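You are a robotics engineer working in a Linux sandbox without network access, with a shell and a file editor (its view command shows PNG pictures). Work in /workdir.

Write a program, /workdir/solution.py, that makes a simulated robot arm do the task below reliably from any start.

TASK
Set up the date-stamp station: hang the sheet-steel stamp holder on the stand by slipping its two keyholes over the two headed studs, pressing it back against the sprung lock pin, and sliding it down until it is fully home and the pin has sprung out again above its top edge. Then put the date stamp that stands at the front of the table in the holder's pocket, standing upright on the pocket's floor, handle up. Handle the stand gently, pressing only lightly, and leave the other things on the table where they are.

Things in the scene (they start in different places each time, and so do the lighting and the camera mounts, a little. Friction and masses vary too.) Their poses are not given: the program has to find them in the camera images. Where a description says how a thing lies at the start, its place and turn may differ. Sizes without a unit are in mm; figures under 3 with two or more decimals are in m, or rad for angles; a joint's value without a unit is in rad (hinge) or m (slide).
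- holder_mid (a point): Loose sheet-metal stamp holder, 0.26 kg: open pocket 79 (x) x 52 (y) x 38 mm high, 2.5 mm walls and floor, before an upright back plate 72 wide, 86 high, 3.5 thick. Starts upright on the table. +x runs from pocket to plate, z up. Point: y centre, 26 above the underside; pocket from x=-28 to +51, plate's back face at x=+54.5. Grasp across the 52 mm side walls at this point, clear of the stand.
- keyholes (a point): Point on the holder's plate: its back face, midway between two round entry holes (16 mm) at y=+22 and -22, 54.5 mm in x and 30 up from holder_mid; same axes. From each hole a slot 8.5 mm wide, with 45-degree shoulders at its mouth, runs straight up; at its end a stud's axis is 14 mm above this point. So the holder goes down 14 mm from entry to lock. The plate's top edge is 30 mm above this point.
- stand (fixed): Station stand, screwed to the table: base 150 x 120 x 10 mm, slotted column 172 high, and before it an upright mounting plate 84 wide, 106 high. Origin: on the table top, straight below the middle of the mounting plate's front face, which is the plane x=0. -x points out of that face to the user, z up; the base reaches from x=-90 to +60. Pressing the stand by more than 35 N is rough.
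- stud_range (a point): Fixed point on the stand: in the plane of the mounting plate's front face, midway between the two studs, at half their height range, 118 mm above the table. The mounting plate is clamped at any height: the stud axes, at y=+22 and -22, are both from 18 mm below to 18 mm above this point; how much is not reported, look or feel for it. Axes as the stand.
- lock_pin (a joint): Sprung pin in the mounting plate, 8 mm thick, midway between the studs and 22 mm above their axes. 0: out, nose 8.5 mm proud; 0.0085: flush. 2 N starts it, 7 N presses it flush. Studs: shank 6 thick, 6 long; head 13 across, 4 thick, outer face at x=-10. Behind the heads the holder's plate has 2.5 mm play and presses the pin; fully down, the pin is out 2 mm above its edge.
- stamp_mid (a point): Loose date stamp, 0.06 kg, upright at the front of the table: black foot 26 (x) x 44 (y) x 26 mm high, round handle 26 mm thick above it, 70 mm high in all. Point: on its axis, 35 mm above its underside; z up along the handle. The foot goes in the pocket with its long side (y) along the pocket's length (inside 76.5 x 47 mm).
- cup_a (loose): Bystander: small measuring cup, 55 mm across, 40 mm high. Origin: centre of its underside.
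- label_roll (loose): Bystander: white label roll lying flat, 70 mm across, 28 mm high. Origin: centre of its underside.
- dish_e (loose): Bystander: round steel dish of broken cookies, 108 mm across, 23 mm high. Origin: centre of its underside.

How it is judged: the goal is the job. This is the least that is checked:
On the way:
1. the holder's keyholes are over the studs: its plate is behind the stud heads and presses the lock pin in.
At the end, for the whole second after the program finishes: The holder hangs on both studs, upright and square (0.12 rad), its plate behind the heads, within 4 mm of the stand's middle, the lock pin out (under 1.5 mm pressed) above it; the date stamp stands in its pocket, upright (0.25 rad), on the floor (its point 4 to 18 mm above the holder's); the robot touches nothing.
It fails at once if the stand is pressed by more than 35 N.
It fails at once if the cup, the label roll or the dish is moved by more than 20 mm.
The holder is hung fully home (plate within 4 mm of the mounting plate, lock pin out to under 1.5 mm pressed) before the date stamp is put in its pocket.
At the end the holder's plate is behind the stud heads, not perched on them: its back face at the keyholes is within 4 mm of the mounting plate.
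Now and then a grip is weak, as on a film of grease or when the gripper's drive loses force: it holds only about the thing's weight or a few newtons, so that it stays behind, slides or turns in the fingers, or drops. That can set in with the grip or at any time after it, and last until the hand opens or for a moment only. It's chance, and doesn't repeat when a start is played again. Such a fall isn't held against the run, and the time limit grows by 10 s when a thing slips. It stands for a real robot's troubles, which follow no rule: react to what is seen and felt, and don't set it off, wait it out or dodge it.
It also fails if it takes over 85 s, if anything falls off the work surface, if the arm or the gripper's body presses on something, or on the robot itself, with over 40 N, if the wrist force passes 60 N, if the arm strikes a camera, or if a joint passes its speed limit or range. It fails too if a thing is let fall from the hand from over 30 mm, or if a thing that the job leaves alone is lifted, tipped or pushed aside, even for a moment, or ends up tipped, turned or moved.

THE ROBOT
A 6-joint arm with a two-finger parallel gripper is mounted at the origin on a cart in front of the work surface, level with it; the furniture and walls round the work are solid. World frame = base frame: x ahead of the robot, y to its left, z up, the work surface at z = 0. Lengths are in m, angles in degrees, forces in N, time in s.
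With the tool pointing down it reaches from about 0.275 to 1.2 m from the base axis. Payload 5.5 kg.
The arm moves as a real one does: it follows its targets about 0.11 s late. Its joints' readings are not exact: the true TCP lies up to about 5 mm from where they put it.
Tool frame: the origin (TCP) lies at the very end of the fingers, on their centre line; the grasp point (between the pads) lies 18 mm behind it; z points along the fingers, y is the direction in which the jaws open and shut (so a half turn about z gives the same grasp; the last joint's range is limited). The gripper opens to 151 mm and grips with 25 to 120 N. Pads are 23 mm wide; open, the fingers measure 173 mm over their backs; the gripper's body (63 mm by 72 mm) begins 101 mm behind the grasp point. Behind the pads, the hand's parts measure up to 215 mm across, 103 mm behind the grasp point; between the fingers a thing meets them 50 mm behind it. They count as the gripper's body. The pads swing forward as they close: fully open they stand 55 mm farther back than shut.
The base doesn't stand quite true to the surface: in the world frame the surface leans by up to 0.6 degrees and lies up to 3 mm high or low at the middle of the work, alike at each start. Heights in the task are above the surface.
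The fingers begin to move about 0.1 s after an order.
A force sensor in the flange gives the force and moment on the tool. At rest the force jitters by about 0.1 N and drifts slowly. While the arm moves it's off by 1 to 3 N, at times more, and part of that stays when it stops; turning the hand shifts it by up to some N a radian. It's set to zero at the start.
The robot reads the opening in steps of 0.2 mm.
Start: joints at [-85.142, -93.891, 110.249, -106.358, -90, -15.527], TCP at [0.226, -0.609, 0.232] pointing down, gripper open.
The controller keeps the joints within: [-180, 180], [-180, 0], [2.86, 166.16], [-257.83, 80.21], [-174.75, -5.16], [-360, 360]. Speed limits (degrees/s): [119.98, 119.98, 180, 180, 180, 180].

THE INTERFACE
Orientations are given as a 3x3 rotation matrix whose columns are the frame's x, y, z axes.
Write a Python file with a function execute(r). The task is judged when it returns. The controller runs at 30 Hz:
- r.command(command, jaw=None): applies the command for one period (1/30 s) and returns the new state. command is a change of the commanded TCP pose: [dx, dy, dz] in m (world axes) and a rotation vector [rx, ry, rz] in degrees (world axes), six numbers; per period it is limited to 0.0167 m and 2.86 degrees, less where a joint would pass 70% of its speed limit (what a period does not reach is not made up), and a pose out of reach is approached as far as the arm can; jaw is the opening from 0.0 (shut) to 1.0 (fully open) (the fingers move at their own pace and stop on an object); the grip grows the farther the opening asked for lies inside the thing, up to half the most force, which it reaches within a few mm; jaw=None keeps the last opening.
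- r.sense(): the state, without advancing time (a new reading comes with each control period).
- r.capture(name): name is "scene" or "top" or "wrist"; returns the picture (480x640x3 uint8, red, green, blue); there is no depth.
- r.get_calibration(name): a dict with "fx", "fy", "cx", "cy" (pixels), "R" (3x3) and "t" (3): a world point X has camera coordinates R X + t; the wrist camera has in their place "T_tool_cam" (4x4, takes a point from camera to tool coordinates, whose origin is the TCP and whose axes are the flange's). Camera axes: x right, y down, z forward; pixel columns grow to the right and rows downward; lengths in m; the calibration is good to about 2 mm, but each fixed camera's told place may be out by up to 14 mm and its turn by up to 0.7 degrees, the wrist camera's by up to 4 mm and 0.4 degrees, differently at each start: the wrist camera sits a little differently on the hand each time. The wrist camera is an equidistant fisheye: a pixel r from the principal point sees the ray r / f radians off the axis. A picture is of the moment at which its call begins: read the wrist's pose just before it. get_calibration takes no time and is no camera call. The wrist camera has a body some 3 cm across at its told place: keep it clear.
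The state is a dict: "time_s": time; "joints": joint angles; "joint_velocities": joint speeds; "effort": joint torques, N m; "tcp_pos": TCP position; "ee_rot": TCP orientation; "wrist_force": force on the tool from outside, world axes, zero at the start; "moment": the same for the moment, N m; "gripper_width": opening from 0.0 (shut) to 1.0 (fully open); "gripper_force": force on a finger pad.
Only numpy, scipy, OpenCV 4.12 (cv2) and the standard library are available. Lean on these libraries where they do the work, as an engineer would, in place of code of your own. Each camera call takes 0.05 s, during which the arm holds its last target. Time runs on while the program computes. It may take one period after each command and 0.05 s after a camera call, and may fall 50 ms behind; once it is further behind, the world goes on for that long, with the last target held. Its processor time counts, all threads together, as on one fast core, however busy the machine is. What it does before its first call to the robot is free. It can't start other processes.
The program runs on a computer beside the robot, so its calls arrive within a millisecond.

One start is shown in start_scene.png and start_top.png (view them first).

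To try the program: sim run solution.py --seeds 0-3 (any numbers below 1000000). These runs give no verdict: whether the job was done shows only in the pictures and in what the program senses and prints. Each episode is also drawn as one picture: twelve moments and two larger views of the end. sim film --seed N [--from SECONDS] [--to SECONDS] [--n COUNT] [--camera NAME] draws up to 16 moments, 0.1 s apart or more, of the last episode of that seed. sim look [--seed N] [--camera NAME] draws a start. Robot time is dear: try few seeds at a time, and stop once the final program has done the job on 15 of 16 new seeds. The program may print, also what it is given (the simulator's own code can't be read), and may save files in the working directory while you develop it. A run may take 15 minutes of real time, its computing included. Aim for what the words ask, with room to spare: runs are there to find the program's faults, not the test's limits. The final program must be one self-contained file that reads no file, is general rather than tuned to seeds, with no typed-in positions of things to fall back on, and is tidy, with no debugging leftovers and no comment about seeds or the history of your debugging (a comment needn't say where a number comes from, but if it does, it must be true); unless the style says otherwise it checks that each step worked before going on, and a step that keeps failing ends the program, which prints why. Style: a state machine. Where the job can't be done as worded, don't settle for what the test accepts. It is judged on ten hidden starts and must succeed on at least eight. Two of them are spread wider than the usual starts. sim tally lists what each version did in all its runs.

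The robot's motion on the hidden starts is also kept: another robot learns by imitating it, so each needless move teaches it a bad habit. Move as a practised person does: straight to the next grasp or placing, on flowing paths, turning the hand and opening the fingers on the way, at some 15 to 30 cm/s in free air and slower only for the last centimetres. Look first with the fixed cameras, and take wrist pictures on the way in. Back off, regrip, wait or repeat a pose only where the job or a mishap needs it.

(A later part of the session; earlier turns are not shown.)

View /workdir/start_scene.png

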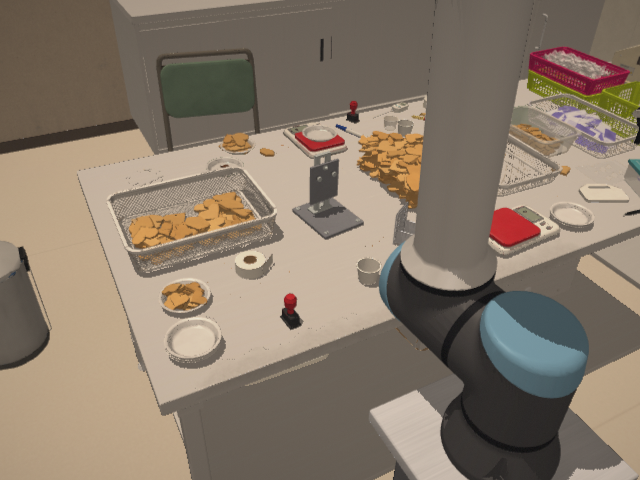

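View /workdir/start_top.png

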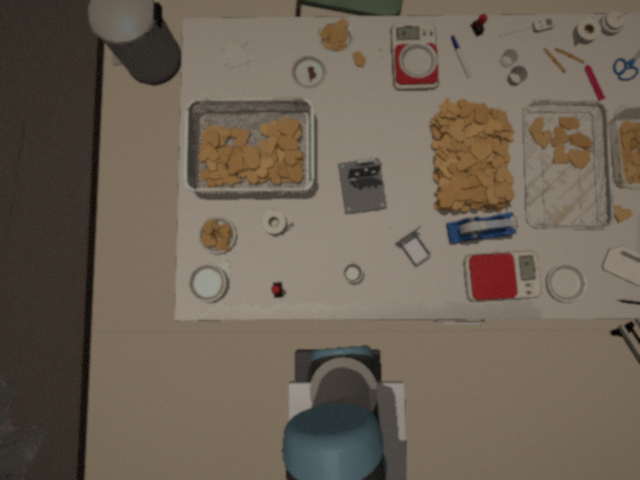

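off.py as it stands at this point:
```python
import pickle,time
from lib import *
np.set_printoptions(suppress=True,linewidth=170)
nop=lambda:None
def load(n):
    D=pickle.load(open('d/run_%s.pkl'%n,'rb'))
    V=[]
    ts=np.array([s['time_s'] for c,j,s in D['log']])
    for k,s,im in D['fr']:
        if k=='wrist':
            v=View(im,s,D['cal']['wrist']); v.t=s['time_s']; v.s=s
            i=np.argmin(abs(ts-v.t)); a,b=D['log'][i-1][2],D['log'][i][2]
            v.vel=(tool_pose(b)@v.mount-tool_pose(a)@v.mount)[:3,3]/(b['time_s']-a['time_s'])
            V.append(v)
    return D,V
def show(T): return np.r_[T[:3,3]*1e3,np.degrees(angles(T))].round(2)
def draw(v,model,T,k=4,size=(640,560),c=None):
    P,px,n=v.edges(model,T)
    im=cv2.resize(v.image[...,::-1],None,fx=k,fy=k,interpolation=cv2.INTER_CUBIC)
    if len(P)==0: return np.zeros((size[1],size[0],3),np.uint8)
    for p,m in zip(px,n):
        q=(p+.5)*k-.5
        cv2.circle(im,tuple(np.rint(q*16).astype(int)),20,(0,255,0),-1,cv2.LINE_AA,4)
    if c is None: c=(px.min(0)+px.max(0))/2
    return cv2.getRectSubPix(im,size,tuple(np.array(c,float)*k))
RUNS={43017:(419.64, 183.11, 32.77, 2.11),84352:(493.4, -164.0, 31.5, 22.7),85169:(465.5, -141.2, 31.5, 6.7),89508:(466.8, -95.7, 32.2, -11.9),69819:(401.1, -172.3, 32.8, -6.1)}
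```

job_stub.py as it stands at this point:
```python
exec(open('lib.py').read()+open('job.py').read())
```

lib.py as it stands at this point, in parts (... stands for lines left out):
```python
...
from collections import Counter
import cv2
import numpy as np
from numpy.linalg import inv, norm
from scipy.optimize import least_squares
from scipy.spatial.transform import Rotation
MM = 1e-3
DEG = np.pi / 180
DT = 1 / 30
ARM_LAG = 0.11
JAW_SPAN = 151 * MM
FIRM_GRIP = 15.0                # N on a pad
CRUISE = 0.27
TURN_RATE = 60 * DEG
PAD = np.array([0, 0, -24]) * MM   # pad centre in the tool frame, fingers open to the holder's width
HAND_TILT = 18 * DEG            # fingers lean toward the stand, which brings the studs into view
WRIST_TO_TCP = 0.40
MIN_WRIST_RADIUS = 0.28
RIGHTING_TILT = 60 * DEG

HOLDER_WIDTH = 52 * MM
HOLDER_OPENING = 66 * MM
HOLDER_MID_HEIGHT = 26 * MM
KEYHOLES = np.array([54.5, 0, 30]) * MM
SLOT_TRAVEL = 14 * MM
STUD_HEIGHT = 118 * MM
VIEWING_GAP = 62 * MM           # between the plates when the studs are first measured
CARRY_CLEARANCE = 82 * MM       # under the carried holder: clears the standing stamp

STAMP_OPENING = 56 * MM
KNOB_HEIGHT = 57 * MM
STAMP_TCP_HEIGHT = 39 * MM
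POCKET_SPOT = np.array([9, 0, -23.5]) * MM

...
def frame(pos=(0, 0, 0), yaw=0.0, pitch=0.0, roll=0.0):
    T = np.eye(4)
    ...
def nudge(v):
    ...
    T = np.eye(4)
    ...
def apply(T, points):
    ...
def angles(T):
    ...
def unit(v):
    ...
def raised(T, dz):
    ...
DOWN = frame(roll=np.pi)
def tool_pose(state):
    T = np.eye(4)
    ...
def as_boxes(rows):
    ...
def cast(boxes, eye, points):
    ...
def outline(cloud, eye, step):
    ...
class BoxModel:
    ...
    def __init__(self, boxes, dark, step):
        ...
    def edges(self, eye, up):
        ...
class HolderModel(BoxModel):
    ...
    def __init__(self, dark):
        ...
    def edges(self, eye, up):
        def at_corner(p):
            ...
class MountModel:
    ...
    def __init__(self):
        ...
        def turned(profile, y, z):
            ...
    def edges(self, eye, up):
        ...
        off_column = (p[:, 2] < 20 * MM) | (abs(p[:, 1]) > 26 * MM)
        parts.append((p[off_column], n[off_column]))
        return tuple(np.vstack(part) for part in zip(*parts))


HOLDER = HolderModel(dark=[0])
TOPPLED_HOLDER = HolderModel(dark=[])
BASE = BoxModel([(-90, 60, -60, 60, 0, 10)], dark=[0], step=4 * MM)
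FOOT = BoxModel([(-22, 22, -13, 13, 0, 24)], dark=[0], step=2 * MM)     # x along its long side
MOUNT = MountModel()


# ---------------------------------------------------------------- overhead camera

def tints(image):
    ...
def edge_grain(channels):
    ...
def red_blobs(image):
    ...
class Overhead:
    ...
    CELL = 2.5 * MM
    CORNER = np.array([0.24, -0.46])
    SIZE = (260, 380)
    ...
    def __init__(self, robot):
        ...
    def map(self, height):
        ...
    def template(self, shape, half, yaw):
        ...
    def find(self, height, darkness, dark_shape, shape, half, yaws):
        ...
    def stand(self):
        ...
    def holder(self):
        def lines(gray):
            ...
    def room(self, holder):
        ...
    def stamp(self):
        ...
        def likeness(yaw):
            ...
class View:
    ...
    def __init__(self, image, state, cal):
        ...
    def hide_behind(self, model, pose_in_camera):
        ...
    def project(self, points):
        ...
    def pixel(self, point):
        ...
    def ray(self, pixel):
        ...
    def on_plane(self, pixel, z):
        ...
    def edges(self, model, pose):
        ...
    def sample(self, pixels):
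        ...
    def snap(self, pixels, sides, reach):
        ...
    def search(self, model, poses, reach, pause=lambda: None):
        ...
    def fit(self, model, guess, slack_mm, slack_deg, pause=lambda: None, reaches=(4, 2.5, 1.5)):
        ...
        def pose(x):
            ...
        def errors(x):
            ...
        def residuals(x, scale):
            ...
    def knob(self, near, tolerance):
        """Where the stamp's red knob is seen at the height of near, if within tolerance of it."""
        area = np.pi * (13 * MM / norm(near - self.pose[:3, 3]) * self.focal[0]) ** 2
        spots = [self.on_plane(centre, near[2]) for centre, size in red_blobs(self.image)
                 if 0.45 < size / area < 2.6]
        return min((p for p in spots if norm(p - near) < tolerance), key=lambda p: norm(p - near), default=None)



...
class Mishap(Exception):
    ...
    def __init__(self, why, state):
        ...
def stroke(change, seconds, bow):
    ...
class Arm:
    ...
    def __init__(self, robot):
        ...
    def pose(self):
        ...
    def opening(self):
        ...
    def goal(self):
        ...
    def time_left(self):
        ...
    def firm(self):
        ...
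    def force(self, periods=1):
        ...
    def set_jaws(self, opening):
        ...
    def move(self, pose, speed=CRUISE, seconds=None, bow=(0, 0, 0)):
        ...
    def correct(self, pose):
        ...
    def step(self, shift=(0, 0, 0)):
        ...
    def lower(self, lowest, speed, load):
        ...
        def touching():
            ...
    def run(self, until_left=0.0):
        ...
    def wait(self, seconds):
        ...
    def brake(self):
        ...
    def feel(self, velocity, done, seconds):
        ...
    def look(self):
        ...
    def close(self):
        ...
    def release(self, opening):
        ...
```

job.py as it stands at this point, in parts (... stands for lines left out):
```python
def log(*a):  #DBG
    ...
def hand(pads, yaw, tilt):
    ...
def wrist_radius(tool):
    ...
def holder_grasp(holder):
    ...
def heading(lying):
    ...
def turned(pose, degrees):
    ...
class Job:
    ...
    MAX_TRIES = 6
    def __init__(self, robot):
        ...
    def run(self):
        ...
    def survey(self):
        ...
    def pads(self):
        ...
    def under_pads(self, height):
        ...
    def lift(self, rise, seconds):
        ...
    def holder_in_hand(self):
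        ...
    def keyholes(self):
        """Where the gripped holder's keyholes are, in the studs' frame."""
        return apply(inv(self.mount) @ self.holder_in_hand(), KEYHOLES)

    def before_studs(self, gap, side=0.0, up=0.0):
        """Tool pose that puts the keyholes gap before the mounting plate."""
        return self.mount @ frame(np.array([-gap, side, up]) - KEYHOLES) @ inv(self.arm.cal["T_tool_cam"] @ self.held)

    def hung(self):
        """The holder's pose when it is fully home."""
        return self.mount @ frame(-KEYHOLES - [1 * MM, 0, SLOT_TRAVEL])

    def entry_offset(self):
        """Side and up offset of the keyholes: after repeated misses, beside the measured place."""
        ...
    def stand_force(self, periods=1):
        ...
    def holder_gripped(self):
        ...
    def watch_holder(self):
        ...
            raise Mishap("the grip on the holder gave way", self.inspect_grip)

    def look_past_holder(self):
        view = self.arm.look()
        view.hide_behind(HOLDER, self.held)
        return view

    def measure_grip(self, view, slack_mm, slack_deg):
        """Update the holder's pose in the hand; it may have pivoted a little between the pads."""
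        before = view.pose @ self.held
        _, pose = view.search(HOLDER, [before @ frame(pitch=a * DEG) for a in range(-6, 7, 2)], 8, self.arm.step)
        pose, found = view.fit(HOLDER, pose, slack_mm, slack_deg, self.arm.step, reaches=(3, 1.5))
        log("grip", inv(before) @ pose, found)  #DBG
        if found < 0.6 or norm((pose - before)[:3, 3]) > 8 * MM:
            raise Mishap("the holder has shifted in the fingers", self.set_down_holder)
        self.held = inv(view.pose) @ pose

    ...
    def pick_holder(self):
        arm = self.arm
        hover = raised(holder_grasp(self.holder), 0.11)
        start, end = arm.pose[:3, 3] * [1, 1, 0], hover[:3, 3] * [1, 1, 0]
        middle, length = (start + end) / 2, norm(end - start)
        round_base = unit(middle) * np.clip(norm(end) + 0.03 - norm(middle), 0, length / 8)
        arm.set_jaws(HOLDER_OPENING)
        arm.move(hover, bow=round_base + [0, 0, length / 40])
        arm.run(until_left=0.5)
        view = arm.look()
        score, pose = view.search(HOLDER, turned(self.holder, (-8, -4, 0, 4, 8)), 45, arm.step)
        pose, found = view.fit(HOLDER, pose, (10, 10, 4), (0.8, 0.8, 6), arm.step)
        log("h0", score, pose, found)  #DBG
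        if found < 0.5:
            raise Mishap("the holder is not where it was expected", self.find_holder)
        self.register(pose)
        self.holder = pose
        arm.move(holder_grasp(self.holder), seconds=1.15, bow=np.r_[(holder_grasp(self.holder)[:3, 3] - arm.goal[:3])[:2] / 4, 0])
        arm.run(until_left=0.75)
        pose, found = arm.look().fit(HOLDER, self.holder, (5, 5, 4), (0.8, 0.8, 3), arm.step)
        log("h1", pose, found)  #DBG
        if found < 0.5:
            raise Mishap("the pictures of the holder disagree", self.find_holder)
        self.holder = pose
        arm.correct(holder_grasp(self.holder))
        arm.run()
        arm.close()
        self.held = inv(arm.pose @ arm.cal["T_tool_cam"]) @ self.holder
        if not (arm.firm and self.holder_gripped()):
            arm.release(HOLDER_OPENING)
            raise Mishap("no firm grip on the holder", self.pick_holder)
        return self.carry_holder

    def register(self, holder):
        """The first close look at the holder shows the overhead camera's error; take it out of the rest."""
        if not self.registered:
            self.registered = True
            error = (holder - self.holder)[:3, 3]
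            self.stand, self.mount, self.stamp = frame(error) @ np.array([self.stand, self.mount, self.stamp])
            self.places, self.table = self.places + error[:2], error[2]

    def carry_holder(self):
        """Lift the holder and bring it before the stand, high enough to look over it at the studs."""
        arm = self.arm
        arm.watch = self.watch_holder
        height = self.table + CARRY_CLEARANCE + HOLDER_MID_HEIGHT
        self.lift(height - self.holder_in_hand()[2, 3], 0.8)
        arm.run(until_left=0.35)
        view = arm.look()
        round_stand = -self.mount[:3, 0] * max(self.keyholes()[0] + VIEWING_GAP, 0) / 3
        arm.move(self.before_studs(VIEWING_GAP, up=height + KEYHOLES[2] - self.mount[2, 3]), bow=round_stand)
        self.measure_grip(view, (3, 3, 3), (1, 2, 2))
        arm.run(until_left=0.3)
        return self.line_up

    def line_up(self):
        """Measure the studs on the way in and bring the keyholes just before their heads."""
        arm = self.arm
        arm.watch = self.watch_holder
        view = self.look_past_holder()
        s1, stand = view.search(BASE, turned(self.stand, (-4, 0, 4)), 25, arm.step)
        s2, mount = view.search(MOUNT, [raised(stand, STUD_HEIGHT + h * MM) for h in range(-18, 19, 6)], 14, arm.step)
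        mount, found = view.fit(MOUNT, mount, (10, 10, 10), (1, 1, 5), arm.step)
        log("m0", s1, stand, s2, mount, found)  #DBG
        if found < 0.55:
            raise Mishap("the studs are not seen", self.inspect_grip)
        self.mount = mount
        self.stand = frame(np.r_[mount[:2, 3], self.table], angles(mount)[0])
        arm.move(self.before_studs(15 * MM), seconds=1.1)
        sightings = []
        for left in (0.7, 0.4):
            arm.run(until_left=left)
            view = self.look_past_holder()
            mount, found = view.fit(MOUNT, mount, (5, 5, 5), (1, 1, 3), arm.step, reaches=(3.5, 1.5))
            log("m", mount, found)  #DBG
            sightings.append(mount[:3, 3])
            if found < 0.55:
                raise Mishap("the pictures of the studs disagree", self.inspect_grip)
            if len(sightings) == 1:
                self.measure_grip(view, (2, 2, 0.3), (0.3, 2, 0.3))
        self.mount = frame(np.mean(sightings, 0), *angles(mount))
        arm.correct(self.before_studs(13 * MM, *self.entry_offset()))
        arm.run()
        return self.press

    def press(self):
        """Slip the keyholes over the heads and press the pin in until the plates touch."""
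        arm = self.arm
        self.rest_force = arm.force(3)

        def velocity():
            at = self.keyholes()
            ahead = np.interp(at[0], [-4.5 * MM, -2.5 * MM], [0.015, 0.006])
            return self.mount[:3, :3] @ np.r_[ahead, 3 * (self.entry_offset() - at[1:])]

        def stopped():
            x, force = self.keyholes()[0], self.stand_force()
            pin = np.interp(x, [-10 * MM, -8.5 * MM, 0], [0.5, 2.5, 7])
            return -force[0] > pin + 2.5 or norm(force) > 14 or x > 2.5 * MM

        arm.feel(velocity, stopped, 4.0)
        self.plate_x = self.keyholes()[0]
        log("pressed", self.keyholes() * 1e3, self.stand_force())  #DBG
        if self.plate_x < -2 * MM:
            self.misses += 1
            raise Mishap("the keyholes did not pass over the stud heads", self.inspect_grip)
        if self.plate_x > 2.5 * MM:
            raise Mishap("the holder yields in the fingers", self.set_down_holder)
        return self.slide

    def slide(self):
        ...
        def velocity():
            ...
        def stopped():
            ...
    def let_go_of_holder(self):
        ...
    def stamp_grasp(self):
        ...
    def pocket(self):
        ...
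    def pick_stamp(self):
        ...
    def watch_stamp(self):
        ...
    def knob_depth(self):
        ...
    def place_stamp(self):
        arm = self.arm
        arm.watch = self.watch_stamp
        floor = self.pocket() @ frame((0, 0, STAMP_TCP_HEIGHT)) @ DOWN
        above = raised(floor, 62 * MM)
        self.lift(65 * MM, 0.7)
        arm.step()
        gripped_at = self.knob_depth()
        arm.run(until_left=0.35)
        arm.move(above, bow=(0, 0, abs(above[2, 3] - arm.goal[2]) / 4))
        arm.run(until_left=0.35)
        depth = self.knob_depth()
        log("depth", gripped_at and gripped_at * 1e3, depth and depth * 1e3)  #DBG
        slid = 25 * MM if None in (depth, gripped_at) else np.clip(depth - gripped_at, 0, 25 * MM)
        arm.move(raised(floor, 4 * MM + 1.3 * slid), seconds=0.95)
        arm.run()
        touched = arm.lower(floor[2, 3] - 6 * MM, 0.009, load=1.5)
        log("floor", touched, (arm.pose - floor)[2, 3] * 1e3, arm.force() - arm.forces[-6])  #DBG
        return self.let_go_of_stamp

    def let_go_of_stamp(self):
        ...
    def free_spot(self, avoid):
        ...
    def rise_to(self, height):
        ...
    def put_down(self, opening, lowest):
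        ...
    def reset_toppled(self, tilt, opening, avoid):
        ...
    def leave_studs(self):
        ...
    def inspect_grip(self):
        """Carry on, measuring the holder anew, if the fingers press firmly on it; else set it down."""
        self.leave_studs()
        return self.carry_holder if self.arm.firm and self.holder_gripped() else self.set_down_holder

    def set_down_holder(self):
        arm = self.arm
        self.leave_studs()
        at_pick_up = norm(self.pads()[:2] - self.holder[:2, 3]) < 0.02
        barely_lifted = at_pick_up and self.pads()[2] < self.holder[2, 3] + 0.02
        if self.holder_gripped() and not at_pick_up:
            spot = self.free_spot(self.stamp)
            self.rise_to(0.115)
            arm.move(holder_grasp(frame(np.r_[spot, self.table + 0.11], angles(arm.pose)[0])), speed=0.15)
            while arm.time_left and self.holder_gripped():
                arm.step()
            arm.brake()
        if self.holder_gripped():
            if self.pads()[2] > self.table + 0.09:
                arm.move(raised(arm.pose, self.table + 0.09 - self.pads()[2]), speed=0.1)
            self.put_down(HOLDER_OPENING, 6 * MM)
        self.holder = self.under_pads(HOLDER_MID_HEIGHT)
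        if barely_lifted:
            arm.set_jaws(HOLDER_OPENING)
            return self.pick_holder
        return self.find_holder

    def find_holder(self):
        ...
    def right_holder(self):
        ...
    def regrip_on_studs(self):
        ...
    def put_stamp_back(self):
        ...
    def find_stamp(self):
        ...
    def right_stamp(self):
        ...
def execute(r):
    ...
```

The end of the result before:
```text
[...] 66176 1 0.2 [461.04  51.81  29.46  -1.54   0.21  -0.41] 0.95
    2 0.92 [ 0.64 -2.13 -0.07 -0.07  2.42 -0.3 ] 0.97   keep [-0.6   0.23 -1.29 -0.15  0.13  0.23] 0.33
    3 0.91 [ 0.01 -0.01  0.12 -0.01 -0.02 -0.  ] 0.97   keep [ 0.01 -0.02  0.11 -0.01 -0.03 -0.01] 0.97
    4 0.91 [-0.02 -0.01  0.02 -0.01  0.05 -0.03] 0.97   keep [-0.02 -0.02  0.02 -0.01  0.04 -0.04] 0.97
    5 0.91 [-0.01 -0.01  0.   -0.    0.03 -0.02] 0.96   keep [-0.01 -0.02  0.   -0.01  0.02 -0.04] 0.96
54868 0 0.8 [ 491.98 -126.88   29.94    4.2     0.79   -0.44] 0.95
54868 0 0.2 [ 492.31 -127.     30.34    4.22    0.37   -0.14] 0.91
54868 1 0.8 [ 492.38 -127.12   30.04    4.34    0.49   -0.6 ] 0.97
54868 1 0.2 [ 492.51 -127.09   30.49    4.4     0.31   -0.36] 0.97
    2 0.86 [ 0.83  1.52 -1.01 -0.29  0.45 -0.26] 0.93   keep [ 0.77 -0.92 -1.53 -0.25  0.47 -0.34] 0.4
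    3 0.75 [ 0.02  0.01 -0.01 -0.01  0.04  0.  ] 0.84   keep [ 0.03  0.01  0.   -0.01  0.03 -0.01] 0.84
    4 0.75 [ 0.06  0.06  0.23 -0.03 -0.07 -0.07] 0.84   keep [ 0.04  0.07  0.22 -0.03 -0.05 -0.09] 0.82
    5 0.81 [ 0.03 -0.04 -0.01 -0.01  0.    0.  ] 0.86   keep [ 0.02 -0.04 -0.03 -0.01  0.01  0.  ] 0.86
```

```bash
cd /workdir && cat > t12.py <<'E'
from off import *
from job_stub import *
import time
class R:
    def __init__(s,D): s.D=D
    def capture(s,n): return s.D['fr'][0][2]
    def get_calibration(s,n): return s.D['cal'][n]
ids=[85169,89508,69819,87950,62388,45258,37407,66176,54868]
rng=np.random.default_rng(0)
for n in ids:
    D,V=load(n)
    top=Overhead(R(D)); st,ho=top.stand(),top.holder()
    s=next(s for c,j,s in D['log'] if s['gripper_force']>15)
    T=tool_pose(s); H=T@inv(hand((0,0,2*MM),0,np.arccos(-T[2,2])))
    st=frame((H-ho)[:3,3])@st
    v=V[3]; v.hide_behind(HOLDER,inv(T@v.mount)@H)
    print(n,show(st))
    for k in range(6):
        g=st if k==0 else st@frame(rng.uniform(-1,1,3)*[.012,.012,.004],rng.uniform(-3,3)*DEG)
        t=time.process_time()
        sc,m=v.search(MOUNT,[raised(p,STUD_HEIGHT+h*MM) for h in range(-20,21,8) for p in turned(g,(-4,0,4))],36)
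        t1=time.process_time()-t
        m,f=v.fit(MOUNT,m,(10,10,10),(1,1,5))
        print('    ',round(sc,2),show(m),round(f,2),round(t1,3))
E
OMP_NUM_THREADS=1 python t12.py
```

```text
85169 [660.38 -14.67   3.85  12.     0.     0.  ]
     0.78 [665.37  -7.72 117.85  12.82  -0.05  -0.1 ] 1.0 0.071
     0.76 [672.15  -1.07 106.16  12.86  -0.06  -0.09] 1.0 0.073
     0.77 [674.17   0.91 102.68  12.88  -0.05  -0.07] 1.0 0.068
     0.78 [664.06  -9.04 120.11  12.83  -0.05  -0.09] 1.0 0.072
     0.76 [673.64   0.34 103.62  12.89  -0.05  -0.05] 1.0 0.062
     0.76 [675.66   2.29 100.12  12.94  -0.06  -0.03] 1.0 0.068
89508 [670.12  -4.67   3.4  -12.     0.     0.  ]
     0.81 [670.74  -7.16 134.29 -12.39   0.59  -0.92] 0.79 0.095
     0.59 [670.72  -7.15 134.34 -12.4    0.59  -0.92] 0.8 0.08
     0.83 [670.73  -7.15 134.32 -12.4    0.59  -0.92] 0.79 0.072
     0.84 [670.75  -7.16 134.26 -12.39   0.59  -0.92] 0.79 0.073
     0.68 [670.71  -7.15 134.35 -12.39   0.58  -0.92] 0.79 0.094
     0.77 [670.73  -7.15 134.3  -12.4    0.59  -0.92] 0.79 0.107
69819 [677.37 -15.42   6.66   0.     0.     0.  ]
     0.83 [679.73 -17.52 124.76   2.15   0.78  -0.35] 0.99 0.087
     0.86 [679.73 -17.52 124.76   2.15   0.78  -0.34] 0.99 0.066
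     0.74 [679.74 -17.51 124.75   2.15   0.79  -0.35] 0.98 0.068
     0.61 [679.73 -17.52 124.77   2.15   0.78  -0.34] 0.98 0.076
     0.78 [679.73 -17.52 124.76   2.14   0.78  -0.35] 0.99 0.074
     0.81 [679.73 -17.52 124.75   2.14   0.78  -0.35] 0.99 0.08
87950 [638.19 -86.29   3.67   6.     0.     0.  ]
     0.8 [642.29 -84.97 136.75   4.67   0.38  -0.29] 0.93 0.097
     0.65 [642.3  -84.98 136.73   4.67   0.39  -0.29] 0.93 0.082
     0.76 [642.29 -84.97 136.75   4.67   0.38  -0.29] 0.93 0.087
     0.67 [642.28 -84.97 136.76   4.67   0.38  -0.29] 0.93 0.102
     0.7 [642.29 -84.97 136.74   4.67   0.38  -0.29] 0.93 0.102
     0.73 [642.29 -84.97 136.74   4.66   0.38  -0.29] 0.93 0.084
62388 [706.72 -57.8    5.28 -12.     0.     0.  ]
     0.85 [710.35 -60.21 104.54  -9.3    0.33  -0.55] 0.98 0.074
     0.88 [710.35 -60.21 104.55  -9.3    0.33  -0.55] 0.98 0.106
     0.87 [710.34 -60.21 104.56  -9.3    0.33  -0.54] 0.98 0.106
     0.77 [710.34 -60.21 104.57  -9.3    0.33  -0.55] 0.98 0.106
     0.67 [710.34 -60.21 104.56  -9.3    0.33  -0.55] 0.98 0.105
     0.74 [710.34 -60.21 104.57  -9.3    0.33  -0.54] 0.98 0.107
45258 [ 661.69 -133.6     6.    -12.      0.      0.  ]
     0.76 [ 666.3  -131.14  136.15  -12.45    0.68   -0.76] 0.89 0.105
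     0.62 [ 666.3  -131.13  136.15  -12.46    0.68   -0.76] 0.88 0.108
     0.67 [ 666.3  -131.14  136.15  -12.45    0.67   -0.76] 0.89 0.104
     0.62 [ 666.3  -131.14  136.16  -12.45    0.68   -0.76] 0.88 0.107
     0.66 [ 666.28 -131.13  136.18  -12.45    0.68   -0.76] 0.89 0.105
     0.65 [ 662.08 -129.45  141.94   -8.79    1.57   -0.3 ] 0.49 0.104
37407 [643.09 -82.24   7.27 -12.     0.     0.  ]
     0.87 [645.37 -79.09 129.49  -9.54   0.85  -0.54] 0.95 0.118
     0.8 [645.37 -79.09 129.49  -9.54   0.84  -0.54] 0.96 0.103
     0.71 [645.36 -79.09 129.5   -9.54   0.84  -0.54] 0.96 0.1
     0.68 [645.36 -79.09 129.51  -9.54   0.84  -0.53] 0.97 0.11
     0.88 [645.37 -79.09 129.48  -9.55   0.85  -0.54] 0.96 0.123
     0.89 [645.37 -79.09 129.5   -9.55   0.85  -0.54] 0.95 0.093
66176 [659.12 -28.45   3.19  -6.     0.     0.  ]
     0.88 [660.28 -36.27 108.55  -6.54   0.44  -0.48] 0.76 0.104
     0.88 [660.55 -36.21 106.02  -7.13  -0.19  -0.78] 0.77 0.102
     0.84 [660.41 -36.09 106.19  -7.11  -0.26  -0.83] 0.77 0.101
     0.86 [660.55 -36.26 106.    -7.03  -0.19  -0.77] 0.76 0.103
     0.84 [660.33 -36.02 106.3   -7.12  -0.28  -0.84] 0.78 0.107
     0.89 [660.59 -36.21 105.95  -7.17  -0.19  -0.78] 0.77 0.102
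54868 [687.86 -82.48   4.48 -12.     0.     0.  ]
     0.8 [693.99 -79.67 122.71 -12.2    0.47  -0.66] 0.95 0.091
     0.69 [694.   -79.67 122.7  -12.2    0.48  -0.66] 0.95 0.094
     0.73 [694.   -79.67 122.7  -12.2    0.48  -0.66] 0.95 0.102
     0.82 [693.99 -79.67 122.73 -12.2    0.47  -0.66] 0.95 0.093
     0.59 [694.   -79.67 122.7  -12.19   0.48  -0.66] 0.95 0.099
     0.82 [693.99 -79.67 122.72 -12.2    0.48  -0.66] 0.95 0.1
```

```bash
cd /workdir && cat > t13.py <<'E'
from off import *
L=[]
for n in [85169,66176,62388,89508]:
    D,V=load(n); print(n,[round(v.t,2) for v in V[:7]],V[3].vel)
    L.append(V[3].image[...,::-1])
cv2.imwrite('a.png',np.vstack([np.hstack(L[:2]),np.hstack(L[2:])]))
E
python t13.py
```

View /workdir/a.png

```text
85169 [2.32, 2.93, 4.52, 4.77, 5.28, 6.07, 6.72] [0.00830366 0.00722023 0.1190164 ]
66176 [3.4, 3.98, 5.53, 6.25, 7.07, 7.25, 7.9] [ 0.15578039 -0.13350972  0.00086958]
62388 [3.13, 3.72, 5.27, 5.82, 6.47, 6.82, 8.67] [0.16304156 0.08263696 0.00112692]
89508 [2.41, 3.02, 4.61, 5.49, 6.14, 6.49, 10.81] [0.11648354 0.18448342 0.00007515]
```

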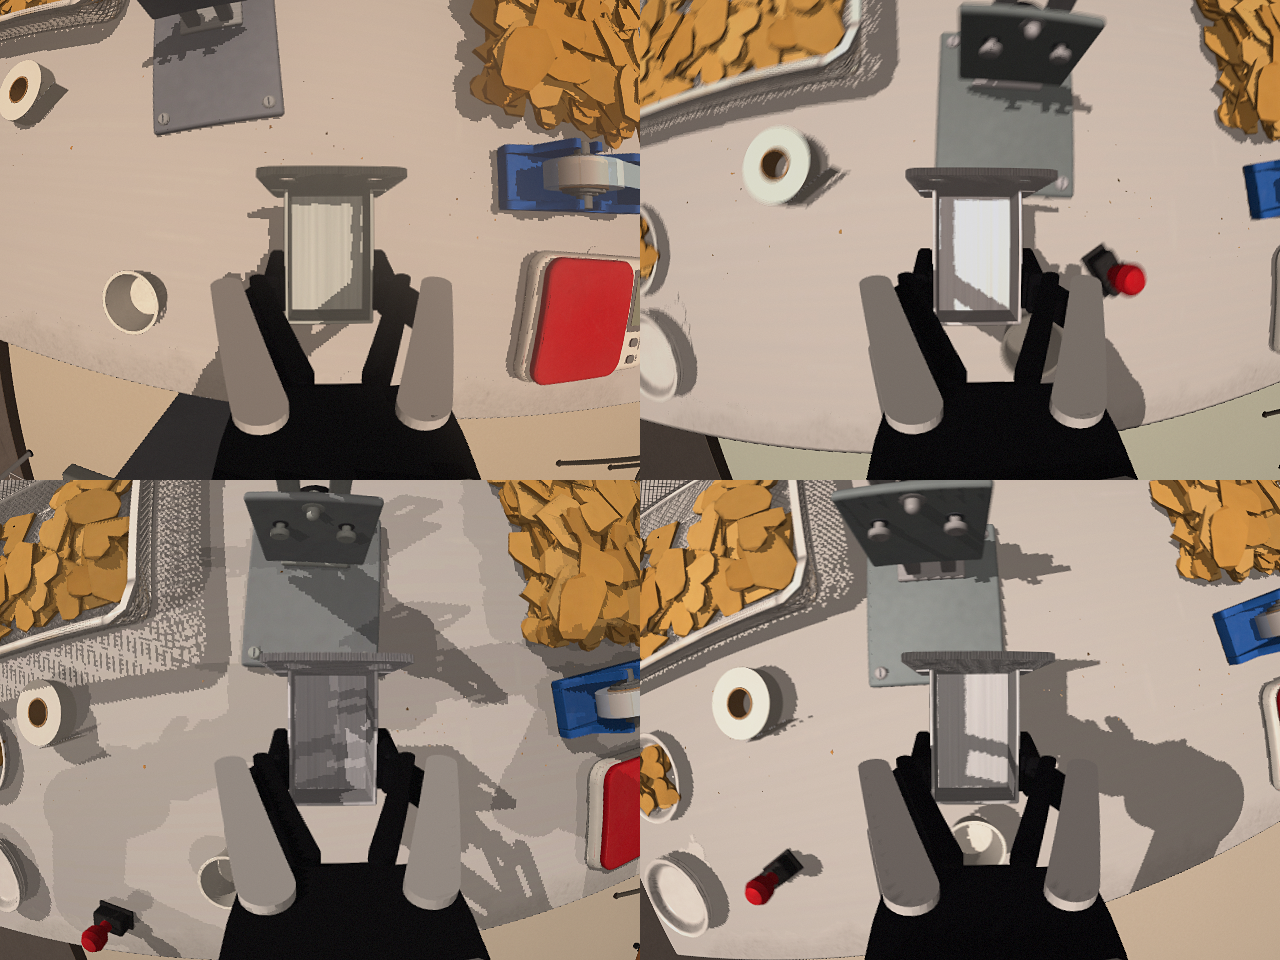

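```bash
cd /workdir && python - <<'E'
import re
l=open('lib.py').read(); j=open('job.py').read()
def rep(s,a,b):
    assert s.count(a)==1,(a,s.count(a)); return s.replace(a,b)
l=rep(l,"BASE = BoxModel([(-90, 60, -60, 60, 0, 10)], dark=[0], step=4 * MM)\n","")
l=rep(l,"VIEWING_GAP = 62 * MM           # between the plates when the studs are first measured\n",
"VIEWING_GAP = 54 * MM           # between the plates when the studs are first measured\nCHECKING_GAP = 120 * MM         # from here the holder is seen against the table, not the stand\n")
l=l.replace("default=None)\n\n\n\n","default=None)\n\n\n")
j=rep(j,'''        """Update the holder's pose in the hand; it may have pivoted a little between the pads."""
        before = view.pose @ self.held
        _, pose = view.search(HOLDER, [before @ frame(pitch=a * DEG) for a in range(-6, 7, 2)], 8, self.arm.step)
        pose, found = view.fit(HOLDER, pose, slack_mm, slack_deg, self.arm.step, reaches=(3, 1.5))
        log("grip", inv(before) @ pose, found)  #DBG
        if found < 0.6 or''','''        """Update the holder's pose in the hand. If the last one no longer fits, it has pivoted between the pads."""
        before, pause = view.pose @ self.held, self.arm.step
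        pose, found = view.fit(HOLDER, before, slack_mm, slack_deg, pause, reaches=(1.5, 1.5))
        if found < 0.85:
            _, pivoted = view.search(HOLDER, [before @ frame(pitch=a * DEG) for a in range(-6, 7, 2)], 8, pause)
            pivoted, share = view.fit(HOLDER, pivoted, slack_mm, slack_deg, pause, reaches=(3, 1.5))
            log("pivot?", found, inv(before) @ pivoted, share)  #DBG
            if share > found + margin:
                pose, found = pivoted, share
        log("grip", inv(before) @ pose, found)  #DBG
        if found < 0.5 or''')
j=rep(j,"def measure_grip(self, view, slack_mm, slack_deg):","def measure_grip(self, view, slack_mm, slack_deg, margin):")
j=rep(j,"self.measure_grip(view, (3, 3, 3), (1, 2, 2))","self.measure_grip(view, (3, 3, 3), (1, 2, 2), margin=0.03)")
j=rep(j,"self.measure_grip(view, (2, 2, 0.3), (0.3, 2, 0.3))","self.measure_grip(view, (2, 2, 0.3), (0.3, 2, 0.3), margin=0.2)")
j=rep(j,'''        self.register(pose)
        self.holder = pose
        arm.move(holder_grasp(self.holder), seconds=1.15, bow=np.r_[(holder_grasp(self.holder)[:3, 3] - arm.goal[:3])[:2] / 4, 0])
        arm.run(until_left=0.75)
        pose, found = arm.look().fit(HOLDER, self.holder, (5, 5, 4), (0.8, 0.8, 3), arm.step)
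''','''        grasp = holder_grasp(pose)
        arm.move(grasp, seconds=1.15, bow=np.r_[grasp[:2, 3] - arm.goal[:2], 0] / 4)
        arm.run(until_left=0.75)
        view = arm.look()
        level = frame(pose[:3, 3], angles(pose)[0])
        _, pose = view.search(HOLDER, [raised(level, h * MM) for h in (0, -6, 6)], 8, arm.step)
        pose, found = view.fit(HOLDER, pose, (5, 5, 5), (0.5, 0.5, 3), arm.step)
''')
j=rep(j,'''disagree", self.find_holder)
        self.holder = pose
''','''disagree", self.find_holder)
        self.register(pose)
        self.holder = pose
''')
j=rep(j,"(10, 10, 4), (0.8, 0.8, 6)","(10, 10, 3), (0.5, 0.5, 6)")
j=rep(j,'''        s1, stand = view.search(BASE, turned(self.stand, (-4, 0, 4)), 25, arm.step)
        s2, mount = view.search(MOUNT, [raised(stand, STUD_HEIGHT + h * MM) for h in range(-18, 19, 6)], 14, arm.step)
        mount, found = view.fit(MOUNT, mount, (10, 10, 10), (1, 1, 5), arm.step)
        log("m0", s1, stand, s2, mount, found)  #DBG
''','''        guesses = [raised(stand, STUD_HEIGHT + h * MM)
                   for stand in turned(self.stand, (-4, 0, 4)) for h in range(-20, 21, 10)]
        _, mount = view.search(MOUNT, guesses, 36, arm.step)
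        mount, found = view.fit(MOUNT, mount, (10, 10, 10), (1, 1, 5), arm.step, reaches=(5.5, 3.5, 1.5))
        log("m0", self.stand, mount, found)  #DBG
''')
j=rep(j,"or x > 2.5 * MM\n","or x > 4 * MM\n")
j=rep(j,"if self.plate_x < -2 * MM:","if self.plate_x < -4 * MM:")
j=rep(j,"if self.plate_x > 2.5 * MM:","if self.plate_x > 4 * MM:")
j=rep(j,'''        height = self.table + CARRY_CLEARANCE + HOLDER_MID_HEIGHT
        self.lift(height - self.holder_in_hand()[2, 3], 0.8)
''','''        self.lift(self.carried(VIEWING_GAP)[2, 3] - arm.pose[2, 3], 0.8)
''')
j=rep(j,"arm.move(self.before_studs(VIEWING_GAP, up=height + KEYHOLES[2] - self.mount[2, 3]), bow=round_stand)","arm.move(self.carried(VIEWING_GAP), bow=round_stand)")
j=rep(j,'''    def hung(self):''','''    def carried(self, gap):
        """Tool pose that holds the holder at carrying height, gap before the mounting plate."""
        height = self.table + CARRY_CLEARANCE + HOLDER_MID_HEIGHT + KEYHOLES[2]
        return self.before_studs(gap, up=height - self.mount[2, 3])

    def hung(self):''')
j=rep(j,'''        self.leave_studs()
        return self.carry_holder if self.arm.firm and self.holder_gripped() else self.set_down_holder
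''','''        arm = self.arm
        self.leave_studs()
        if not (arm.firm and self.holder_gripped()):
            return self.set_down_holder
        x, y, _ = self.keyholes()
        if x > -CHECKING_GAP and abs(y) < 20 * MM and self.pads()[2] > self.table + 0.06:
            arm.watch = self.watch_holder
            arm.move(self.carried(CHECKING_GAP), bow=(0, 0, 10 * MM))
            arm.run(until_left=0.3)
        return self.carry_holder
''')
j=rep(j,'''arm.lower(floor[2, 3] - 6 * MM, 0.009, load=1.5)''','''arm.lower(floor[2, 3] - 9 * MM, 0.009, load=1.5)''')
open('lib.py','w').write(l); open('job.py','w').write(j)
E
sed -i 's/range(-20,21,8) for p/range(-20,21,10) for p/; s/(1,1,5))/(1,1,5),reaches=(5.5,3.5,1.5))/; s/ids=\[85169,/ids=[/; s/range(6)/range(14)/' t12.py; OMP_NUM_THREADS=1 python t12.py | awk '/^ /{print $(NF-1)} /^[0-9]/{print $1}' | tr '\n' ' '
```

```text
89508 0.79 0.79 0.79 0.8 0.79 0.79 0.8 0.79 0.8 0.8 0.79 0.79 0.78 0.78 69819 0.99 0.99 0.99 0.99 0.98 0.99 0.99 0.98 0.99 0.99 0.99 0.51 0.99 0.99 87950 0.93 0.93 0.93 0.93 0.92 0.92 0.93 0.92 0.93 0.93 0.92 0.93 0.93 0.93 62388 0.98 0.98 0.98 0.98 0.98 0.98 0.98 0.98 0.98 0.98 0.97 0.98 0.98 0.98 45258 0.89 0.89 0.9 0.89 0.89 0.89 0.89 0.89 0.89 0.88 0.89 0.88 0.89 0.89 37407 0.96 0.96 0.96 0.96 0.96 0.95 0.96 0.95 0.96 0.96 0.95 0.95 0.96 0.96 66176 0.76 0.76 0.77 0.76 0.77 0.77 0.75 0.77 0.72 0.74 0.76 0.75 0.77 0.76 54868 0.95 0.95 0.95 0.95 0.95 0.95 0.95 0.95 0.95 0.95 0.95 0.95 0.95 0.95
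```

```bash
cd /workdir && python - <<'E'
j=open('job.py').read()
def rep(s,a,b):
    assert s.count(a)==1,(a,s.count(a)); return s.replace(a,b)
j=rep(j,'''        guesses = [raised(stand, STUD_HEIGHT + h * MM)
                   for stand in turned(self.stand, (-4, 0, 4)) for h in range(-20, 21, 10)]
        _, mount = view.search(MOUNT, guesses, 36, arm.step)
        mount, found = view.fit(MOUNT, mount, (10, 10, 10), (1, 1, 5), arm.step, reaches=(5.5, 3.5, 1.5))
        log("m0", self.stand, mount, found)  #DBG
        if found < 0.55:
''','''        for yaws, heights in (((-4, 0, 4), range(-20, 21, 10)), (range(-10, 11, 2), range(-24, 25, 6))):
            guesses = [raised(stand, STUD_HEIGHT + h * MM) for stand in turned(self.stand, yaws) for h in heights]
            _, mount = view.search(MOUNT, guesses, 36, arm.step)
            mount, found = view.fit(MOUNT, mount, (10, 10, 10), (1, 1, 5), arm.step, reaches=(5.5, 3.5, 1.5))
            log("m0", self.stand, mount, found)  #DBG
            if found > 0.65:
                break
        if found < 0.55:
''')
j=rep(j,'''            error = (holder - self.holder)[:3, 3]
''','''            error = np.r_[(holder - self.holder)[:2, 3], holder[2, 3] - HOLDER_MID_HEIGHT]
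''')
open('job.py','w').write(j)
E
echo "FAULTS={84352:[('slide',0.7,0,9)],85169:[('place_stamp',0.8,0,.3)],89508:[('place_stamp',1.1,0,.3)]}" > f1.py
cat lib.py job.py wrap.py fault.py f1.py > dev.py; sim run dev.py --seeds 0,1,2,123
```

```text
seed 0: ran (19.42 s, 0.59 s of it while the program computed)
  peaks (forces smoothed over 0.04 s; joint_speed as a share of its limit): {'wrist_N': 12.24, 'joint_speed': 0.55}
  printed:
    == 0.0 survey
    [665.0, 7.5, 0.0, -12.0, 0.0, 0.0] [497.5, -157.5, 26.0, 21.0, 0.0, 0.0] [450.6, 249.0, 0.0, 10.0, 0.0, 0.0]
    == 0.0 pick_holder
    h0 0.56 [491.5, -163.1, 30.2, 23.2, 0.7, 0.4] 0.86
    h1 [492.4, -164.2, 30.3, 23.3, 0.8, -0.1] 0.92
    == 4.44 carry_holder
    grip [0.9, -1.4, 0.1, 0.4, 0.1, 0.0] 0.94
    == 5.96 line_up
    m0 [659.9, 0.8, 4.3, -12.0, 0.0, 0.0] [657.9, 3.0, 117.7, -14.1, 0.5, -0.3] 0.91
    m [658.2, 3.3, 117.4, -13.9, 0.4, -0.4] 0.92
    grip [0.1, 0.0, 0.0, -0.0, -0.1, -0.0] 0.92
    m [658.1, 3.4, 118.1, -13.9, 0.3, -0.1] 0.91
    == 7.44 press
    pressed [0.25, 0.03, -0.44] [-12.96, -0.26, 2.65]
    == 8.78 slide
    FAULT 9.5083 ('slide', 0.7, 0, 9)
    slid [-0.3, -0.22, -12.71] [0.0, 0.07, 3.77]
    == 10.18 let_go_of_holder
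    hung [-1.5, -0.1, -12.4, -0.1, -1.7, 0.2] 0.62 2.3
    == 10.72 pick_stamp
    stamp [445.4, 242.3, 4.3, 10.0, 0.0, 0.0] [443.5, 245.6, 4.3, 10.0, 0.0, 0.0] 0.67 [442.5, 245.5, 4.3, 178.0, 0.0, 0.0]
    foot [442.6, 245.2, 4.1, -175.1, 0.1, -0.5]
    == 13.68 place_stamp
    depth -14.41 -14.33
    floor 1.0 -0.55 [-1.49, 1.07, 8.04]
    == 17.11 let_go_of_stamp
    knob [-0.13, 0.4, 0.0]
    Done: the holder is locked on the stand and the stamp stands in its pocket.
    d/run_84352.pkl
seed 1: ran (68.16 s, 0.82 s of it while the program computed)
  peaks (forces smoothed over 0.04 s; joint_speed as a share of its limit): {'wrist_N': 46.79, 'joint_speed': 0.52}
  printed:
    == 0.0 survey
    [650.0, 7.5, 0.0, 12.0, 0.0, 0.0] [455.0, -120.0, 26.0, 7.0, 0.0, 0.0] [473.2, 288.3, 0.0, -30.0, 0.0, 0.0]
    == 0.0 pick_holder
    h0 0.76 [465.1, -141.1, 30.3, 6.6, 0.6, -0.3] 0.98
    h1 [465.0, -141.9, 29.5, 6.8, 0.8, -0.7] 0.97
    == 4.58 carry_holder
    pivot? 0.33 [1.3, 2.2, 0.5, -0.7, -0.0, 0.2] 0.98
    grip [1.3, 2.2, 0.5, -0.7, -0.0, 0.2] 0.98
    == 5.89 line_up
    m0 [660.0, -14.4, 3.5, 12.0, 0.0, 0.0] [661.9, -12.2, 128.0, 12.7, 0.8, -0.3] 0.98
    m [662.0, -12.4, 128.4, 12.8, 0.7, -0.3] 0.94
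    grip [0.0, -0.0, 0.0, 0.0, -0.0, -0.0] 0.95
    m [661.9, -12.4, 128.9, 12.8, 0.7, -0.2] 0.92
    == 7.38 press
    pressed [0.37, 0.04, -0.29] [-12.07, -0.04, 1.46]
    == 8.68 slide
    slid [-0.09, -0.18, -14.33] [0.11, 0.49, 3.68]
    == 10.74 let_go_of_holder
    hung [-1.9, 0.0, -13.1, -0.1, -2.3, -0.4] 0.68 2.25
    == 11.42 pick_stamp
    stamp [483.2, 266.4, 3.5, -30.0, 0.0, 0.0] [488.4, 273.4, 3.5, -30.0, 0.0, 0.0] 0.78 [487.1, 275.0, 3.5, -30.0, 0.0, 0.0]
    foot [487.7, 273.4, 3.4, -29.9, -0.1, 0.1]
    == 14.61 place_stamp
    FAULT 15.425 ('place_stamp', 0.8, 0, 0.3)
    place_stamp: the stamp slipped out; going on with find_stamp.
    == 15.99 find_stamp
    find 0.34 [538.33, 239.01, 3.47] 0.78 [519.43, 199.02, 25.47]
    == 17.19 right_stamp
    == 32.28 find_stamp
    find 0.36 [485.02, 169.47, 3.47] 0.69 [464.29, 209.88, 16.47]
    == 35.17 right_stamp
    == 43.29 find_stamp
    find 0.33 [484.99, 169.74, 3.47] 0.69 [462.23, 209.52, 16.47]
    == 46.06 right_stamp
    == 57.49 find_stamp
    find 0.78 [491.43, 143.67, 3.47] 0.17 [527.79, 162.46, 25.47]
    == 60.52 pick_stamp
    stamp [491.4, 143.7, 3.5, 30.0, 0.0, 0.0] [490.4, 142.1, 3.5, 30.0, 0.0, 0.0] 0.76 [491.3, 142.4, 3.5, 30.0, 0.0, 0.0]
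    foot [490.1, 142.2, 3.1, 25.7, 0.1, -0.0]
    == 62.71 place_stamp
    depth -14.4 -14.25
    floor 1.0 -0.14 [-2.04, -0.35, 6.86]
    == 65.84 let_go_of_stamp
    knob [-1.44, 2.87, 0.0]
    Done: the holder is locked on the stand and the stamp stands in its pocket.
    d/run_85169.pkl
seed 2: ran (59.08 s, 0.69 s of it while the program computed)
  peaks (forces smoothed over 0.04 s; joint_speed as a share of its limit): {'wrist_N': 28.6, 'joint_speed': 0.45}
  printed:
    == 0.0 survey
    [682.5, -2.5, 0.0, -12.0, 0.0, 0.0] [480.0, -95.0, 26.0, -14.0, 0.0, 0.0] [452.4, 223.5, 0.0, -70.0, 0.0, 0.0]
    == 0.0 pick_holder
    h0 0.86 [468.1, -96.9, 26.5, -9.5, 1.2, 0.3] 0.76
    h1 [467.6, -97.1, 28.8, -11.5, 0.4, -0.3] 0.78
    == 4.62 carry_holder
    carry_holder: the grip on the holder gave way; going on with inspect_grip.
    == 4.82 inspect_grip
    == 4.92 set_down_holder
    == 5.95 pick_holder
    h0 0.89 [467.0, -98.1, 30.0, -11.6, 0.4, -0.5] 0.91
    h1 [467.0, -98.6, 29.2, -11.6, 0.2, -0.5] 0.93
    == 8.12 carry_holder
    grip [0.9, -1.0, -0.4, 0.4, 0.2, -0.1] 0.91
    == 9.5 line_up
    m0 [670.1, -4.6, 2.8, -12.0, 0.0, 0.0] [670.6, -7.3, 134.3, -12.4, 0.5, -0.8] 0.81
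    m [669.8, -7.9, 135.0, -12.2, 0.3, -0.7] 0.84
    grip [0.0, 0.0, 0.0, -0.0, 0.0, -0.0] 0.91
    m [669.9, -7.7, 135.4, -12.3, 0.3, -0.7] 0.77
    == 10.98 press
    pressed [-0.15, 0.03, -0.36] [-11.4, -0.29, 1.63]
    == 12.22 slide
    slid [-0.55, 0.03, -14.6] [-1.09, 0.3, 4.35]
    == 14.42 let_go_of_holder
    hung [-1.9, 0.5, -11.8, 0.2, -2.1, -0.2] 0.59 3.19
    == 15.1 pick_stamp
    stamp [440.0, 221.4, 2.8, -70.0, 0.0, 0.0] [444.2, 219.3, 2.8, -70.0, 0.0, 0.0] 0.78 [441.7, 220.1, 2.8, -58.0, 0.0, 0.0]
    foot [442.1, 219.8, 3.2, -61.4, -0.1, 0.0]
    == 18.12 place_stamp
    FAULT 19.2333 ('place_stamp', 1.1, 0, 0.3)
    place_stamp: the stamp slipped out; going on with find_stamp.
    == 19.8 find_stamp
    find 0.44 [604.09, 117.13, 2.84] 0.76 [569.64, 91.75, 24.84]
    == 20.77 right_stamp
    == 35.41 find_stamp
    find 0.48 [485.55, 115.56, 2.84] 0.78 [465.8, 156.15, 15.84]
    == 37.88 right_stamp
    == 48.59 find_stamp
    find 0.8 [492.37, 99.17, 2.84] 0.21 [530.58, 114.77, 24.84]
    == 51.29 pick_stamp
    stamp [492.4, 99.2, 2.8, 20.0, 0.0, 0.0] [492.3, 98.6, 2.8, 20.0, 0.0, 0.0] 0.75 [493.2, 98.8, 2.8, 20.0, 0.0, 0.0]
    foot [492.1, 97.9, 2.2, 23.7, 0.2, 0.1]
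    == 53.79 place_stamp
    depth -14.56 -14.37
    floor 1.0 -0.16 [-1.07, 0.01, 5.83]
    == 56.76 let_go_of_stamp
    knob [-0.87, -0.77, -0.0]
    Done: the holder is locked on the stand and the stamp stands in its pocket.
    d/run_89508.pkl
seed 123: ran (20.91 s, 0.57 s of it while the program computed)
  peaks (forces smoothed over 0.04 s; joint_speed as a share of its limit): {'wrist_N': 10.93, 'joint_speed': 0.3}
  printed:
    == 0.0 survey
    [717.5, -45.0, 0.0, -12.0, 0.0, 0.0] [535.0, -65.0, 26.0, 0.0, 0.0, 0.0] [387.2, 216.8, 0.0, 70.0, 0.0, 0.0]
    == 0.0 pick_holder
    h0 0.83 [523.3, -77.3, 30.8, -0.3, 0.5, -0.4] 0.96
    h1 [523.8, -77.6, 30.8, -0.2, 0.2, -0.7] 0.82
    == 4.76 carry_holder
    grip [0.1, 0.3, -0.0, 0.0, 0.3, 0.2] 0.89
    == 5.81 line_up
    m0 [706.3, -57.6, 4.8, -12.0, 0.0, 0.0] [710.4, -60.2, 104.5, -9.2, 0.3, -0.5] 0.97
    m [710.3, -60.0, 105.6, -9.2, 0.1, -0.5] 0.97
    pivot? 0.71 [-1.3, 0.1, 0.2, -0.0, -2.6, 0.0] 0.72
    grip [-0.0, 0.1, 0.1, -0.1, -0.1, 0.0] 0.71
    m [710.3, -59.9, 105.3, -9.1, 0.2, -0.5] 0.91
    == 7.29 press
    pressed [-0.17, 0.05, -0.35] [-12.02, -0.06, 3.04]
    == 8.52 slide
    slid [-0.63, -0.3, -15.02] [-0.93, -0.08, 3.93]
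    == 10.82 let_go_of_holder
    hung [-1.1, 0.5, -13.4, 0.1, -0.8, -0.6] 0.65 1.93
    == 11.51 pick_stamp
    stamp [376.0, 204.2, 4.8, 70.0, 0.0, 0.0] [381.5, 201.6, 4.8, 70.0, 0.0, 0.0] 0.63 [381.9, 202.4, 4.8, 70.0, 0.0, 0.0]
    foot [381.0, 201.1, 4.7, 72.8, 0.1, -0.0]
    == 14.76 place_stamp
    depth -12.81 -12.59
    floor 1.0 -1.08 [-1.79, 0.29, 6.36]
    == 18.59 let_go_of_stamp
    knob [0.74, 0.55, 0.0]
    Done: the holder is locked on the stand and the stamp stands in its pocket.
    d/run_62388.pkl
seed 0 drawn, picture: /workdir/pics/film_28_0.png
seed 1 drawn, picture: /workdir/pics/film_28_1.png
seed 2 drawn, picture: /workdir/pics/film_28_2.png
seed 123 drawn, picture: /workdir/pics/film_28_123.png
4 run
```

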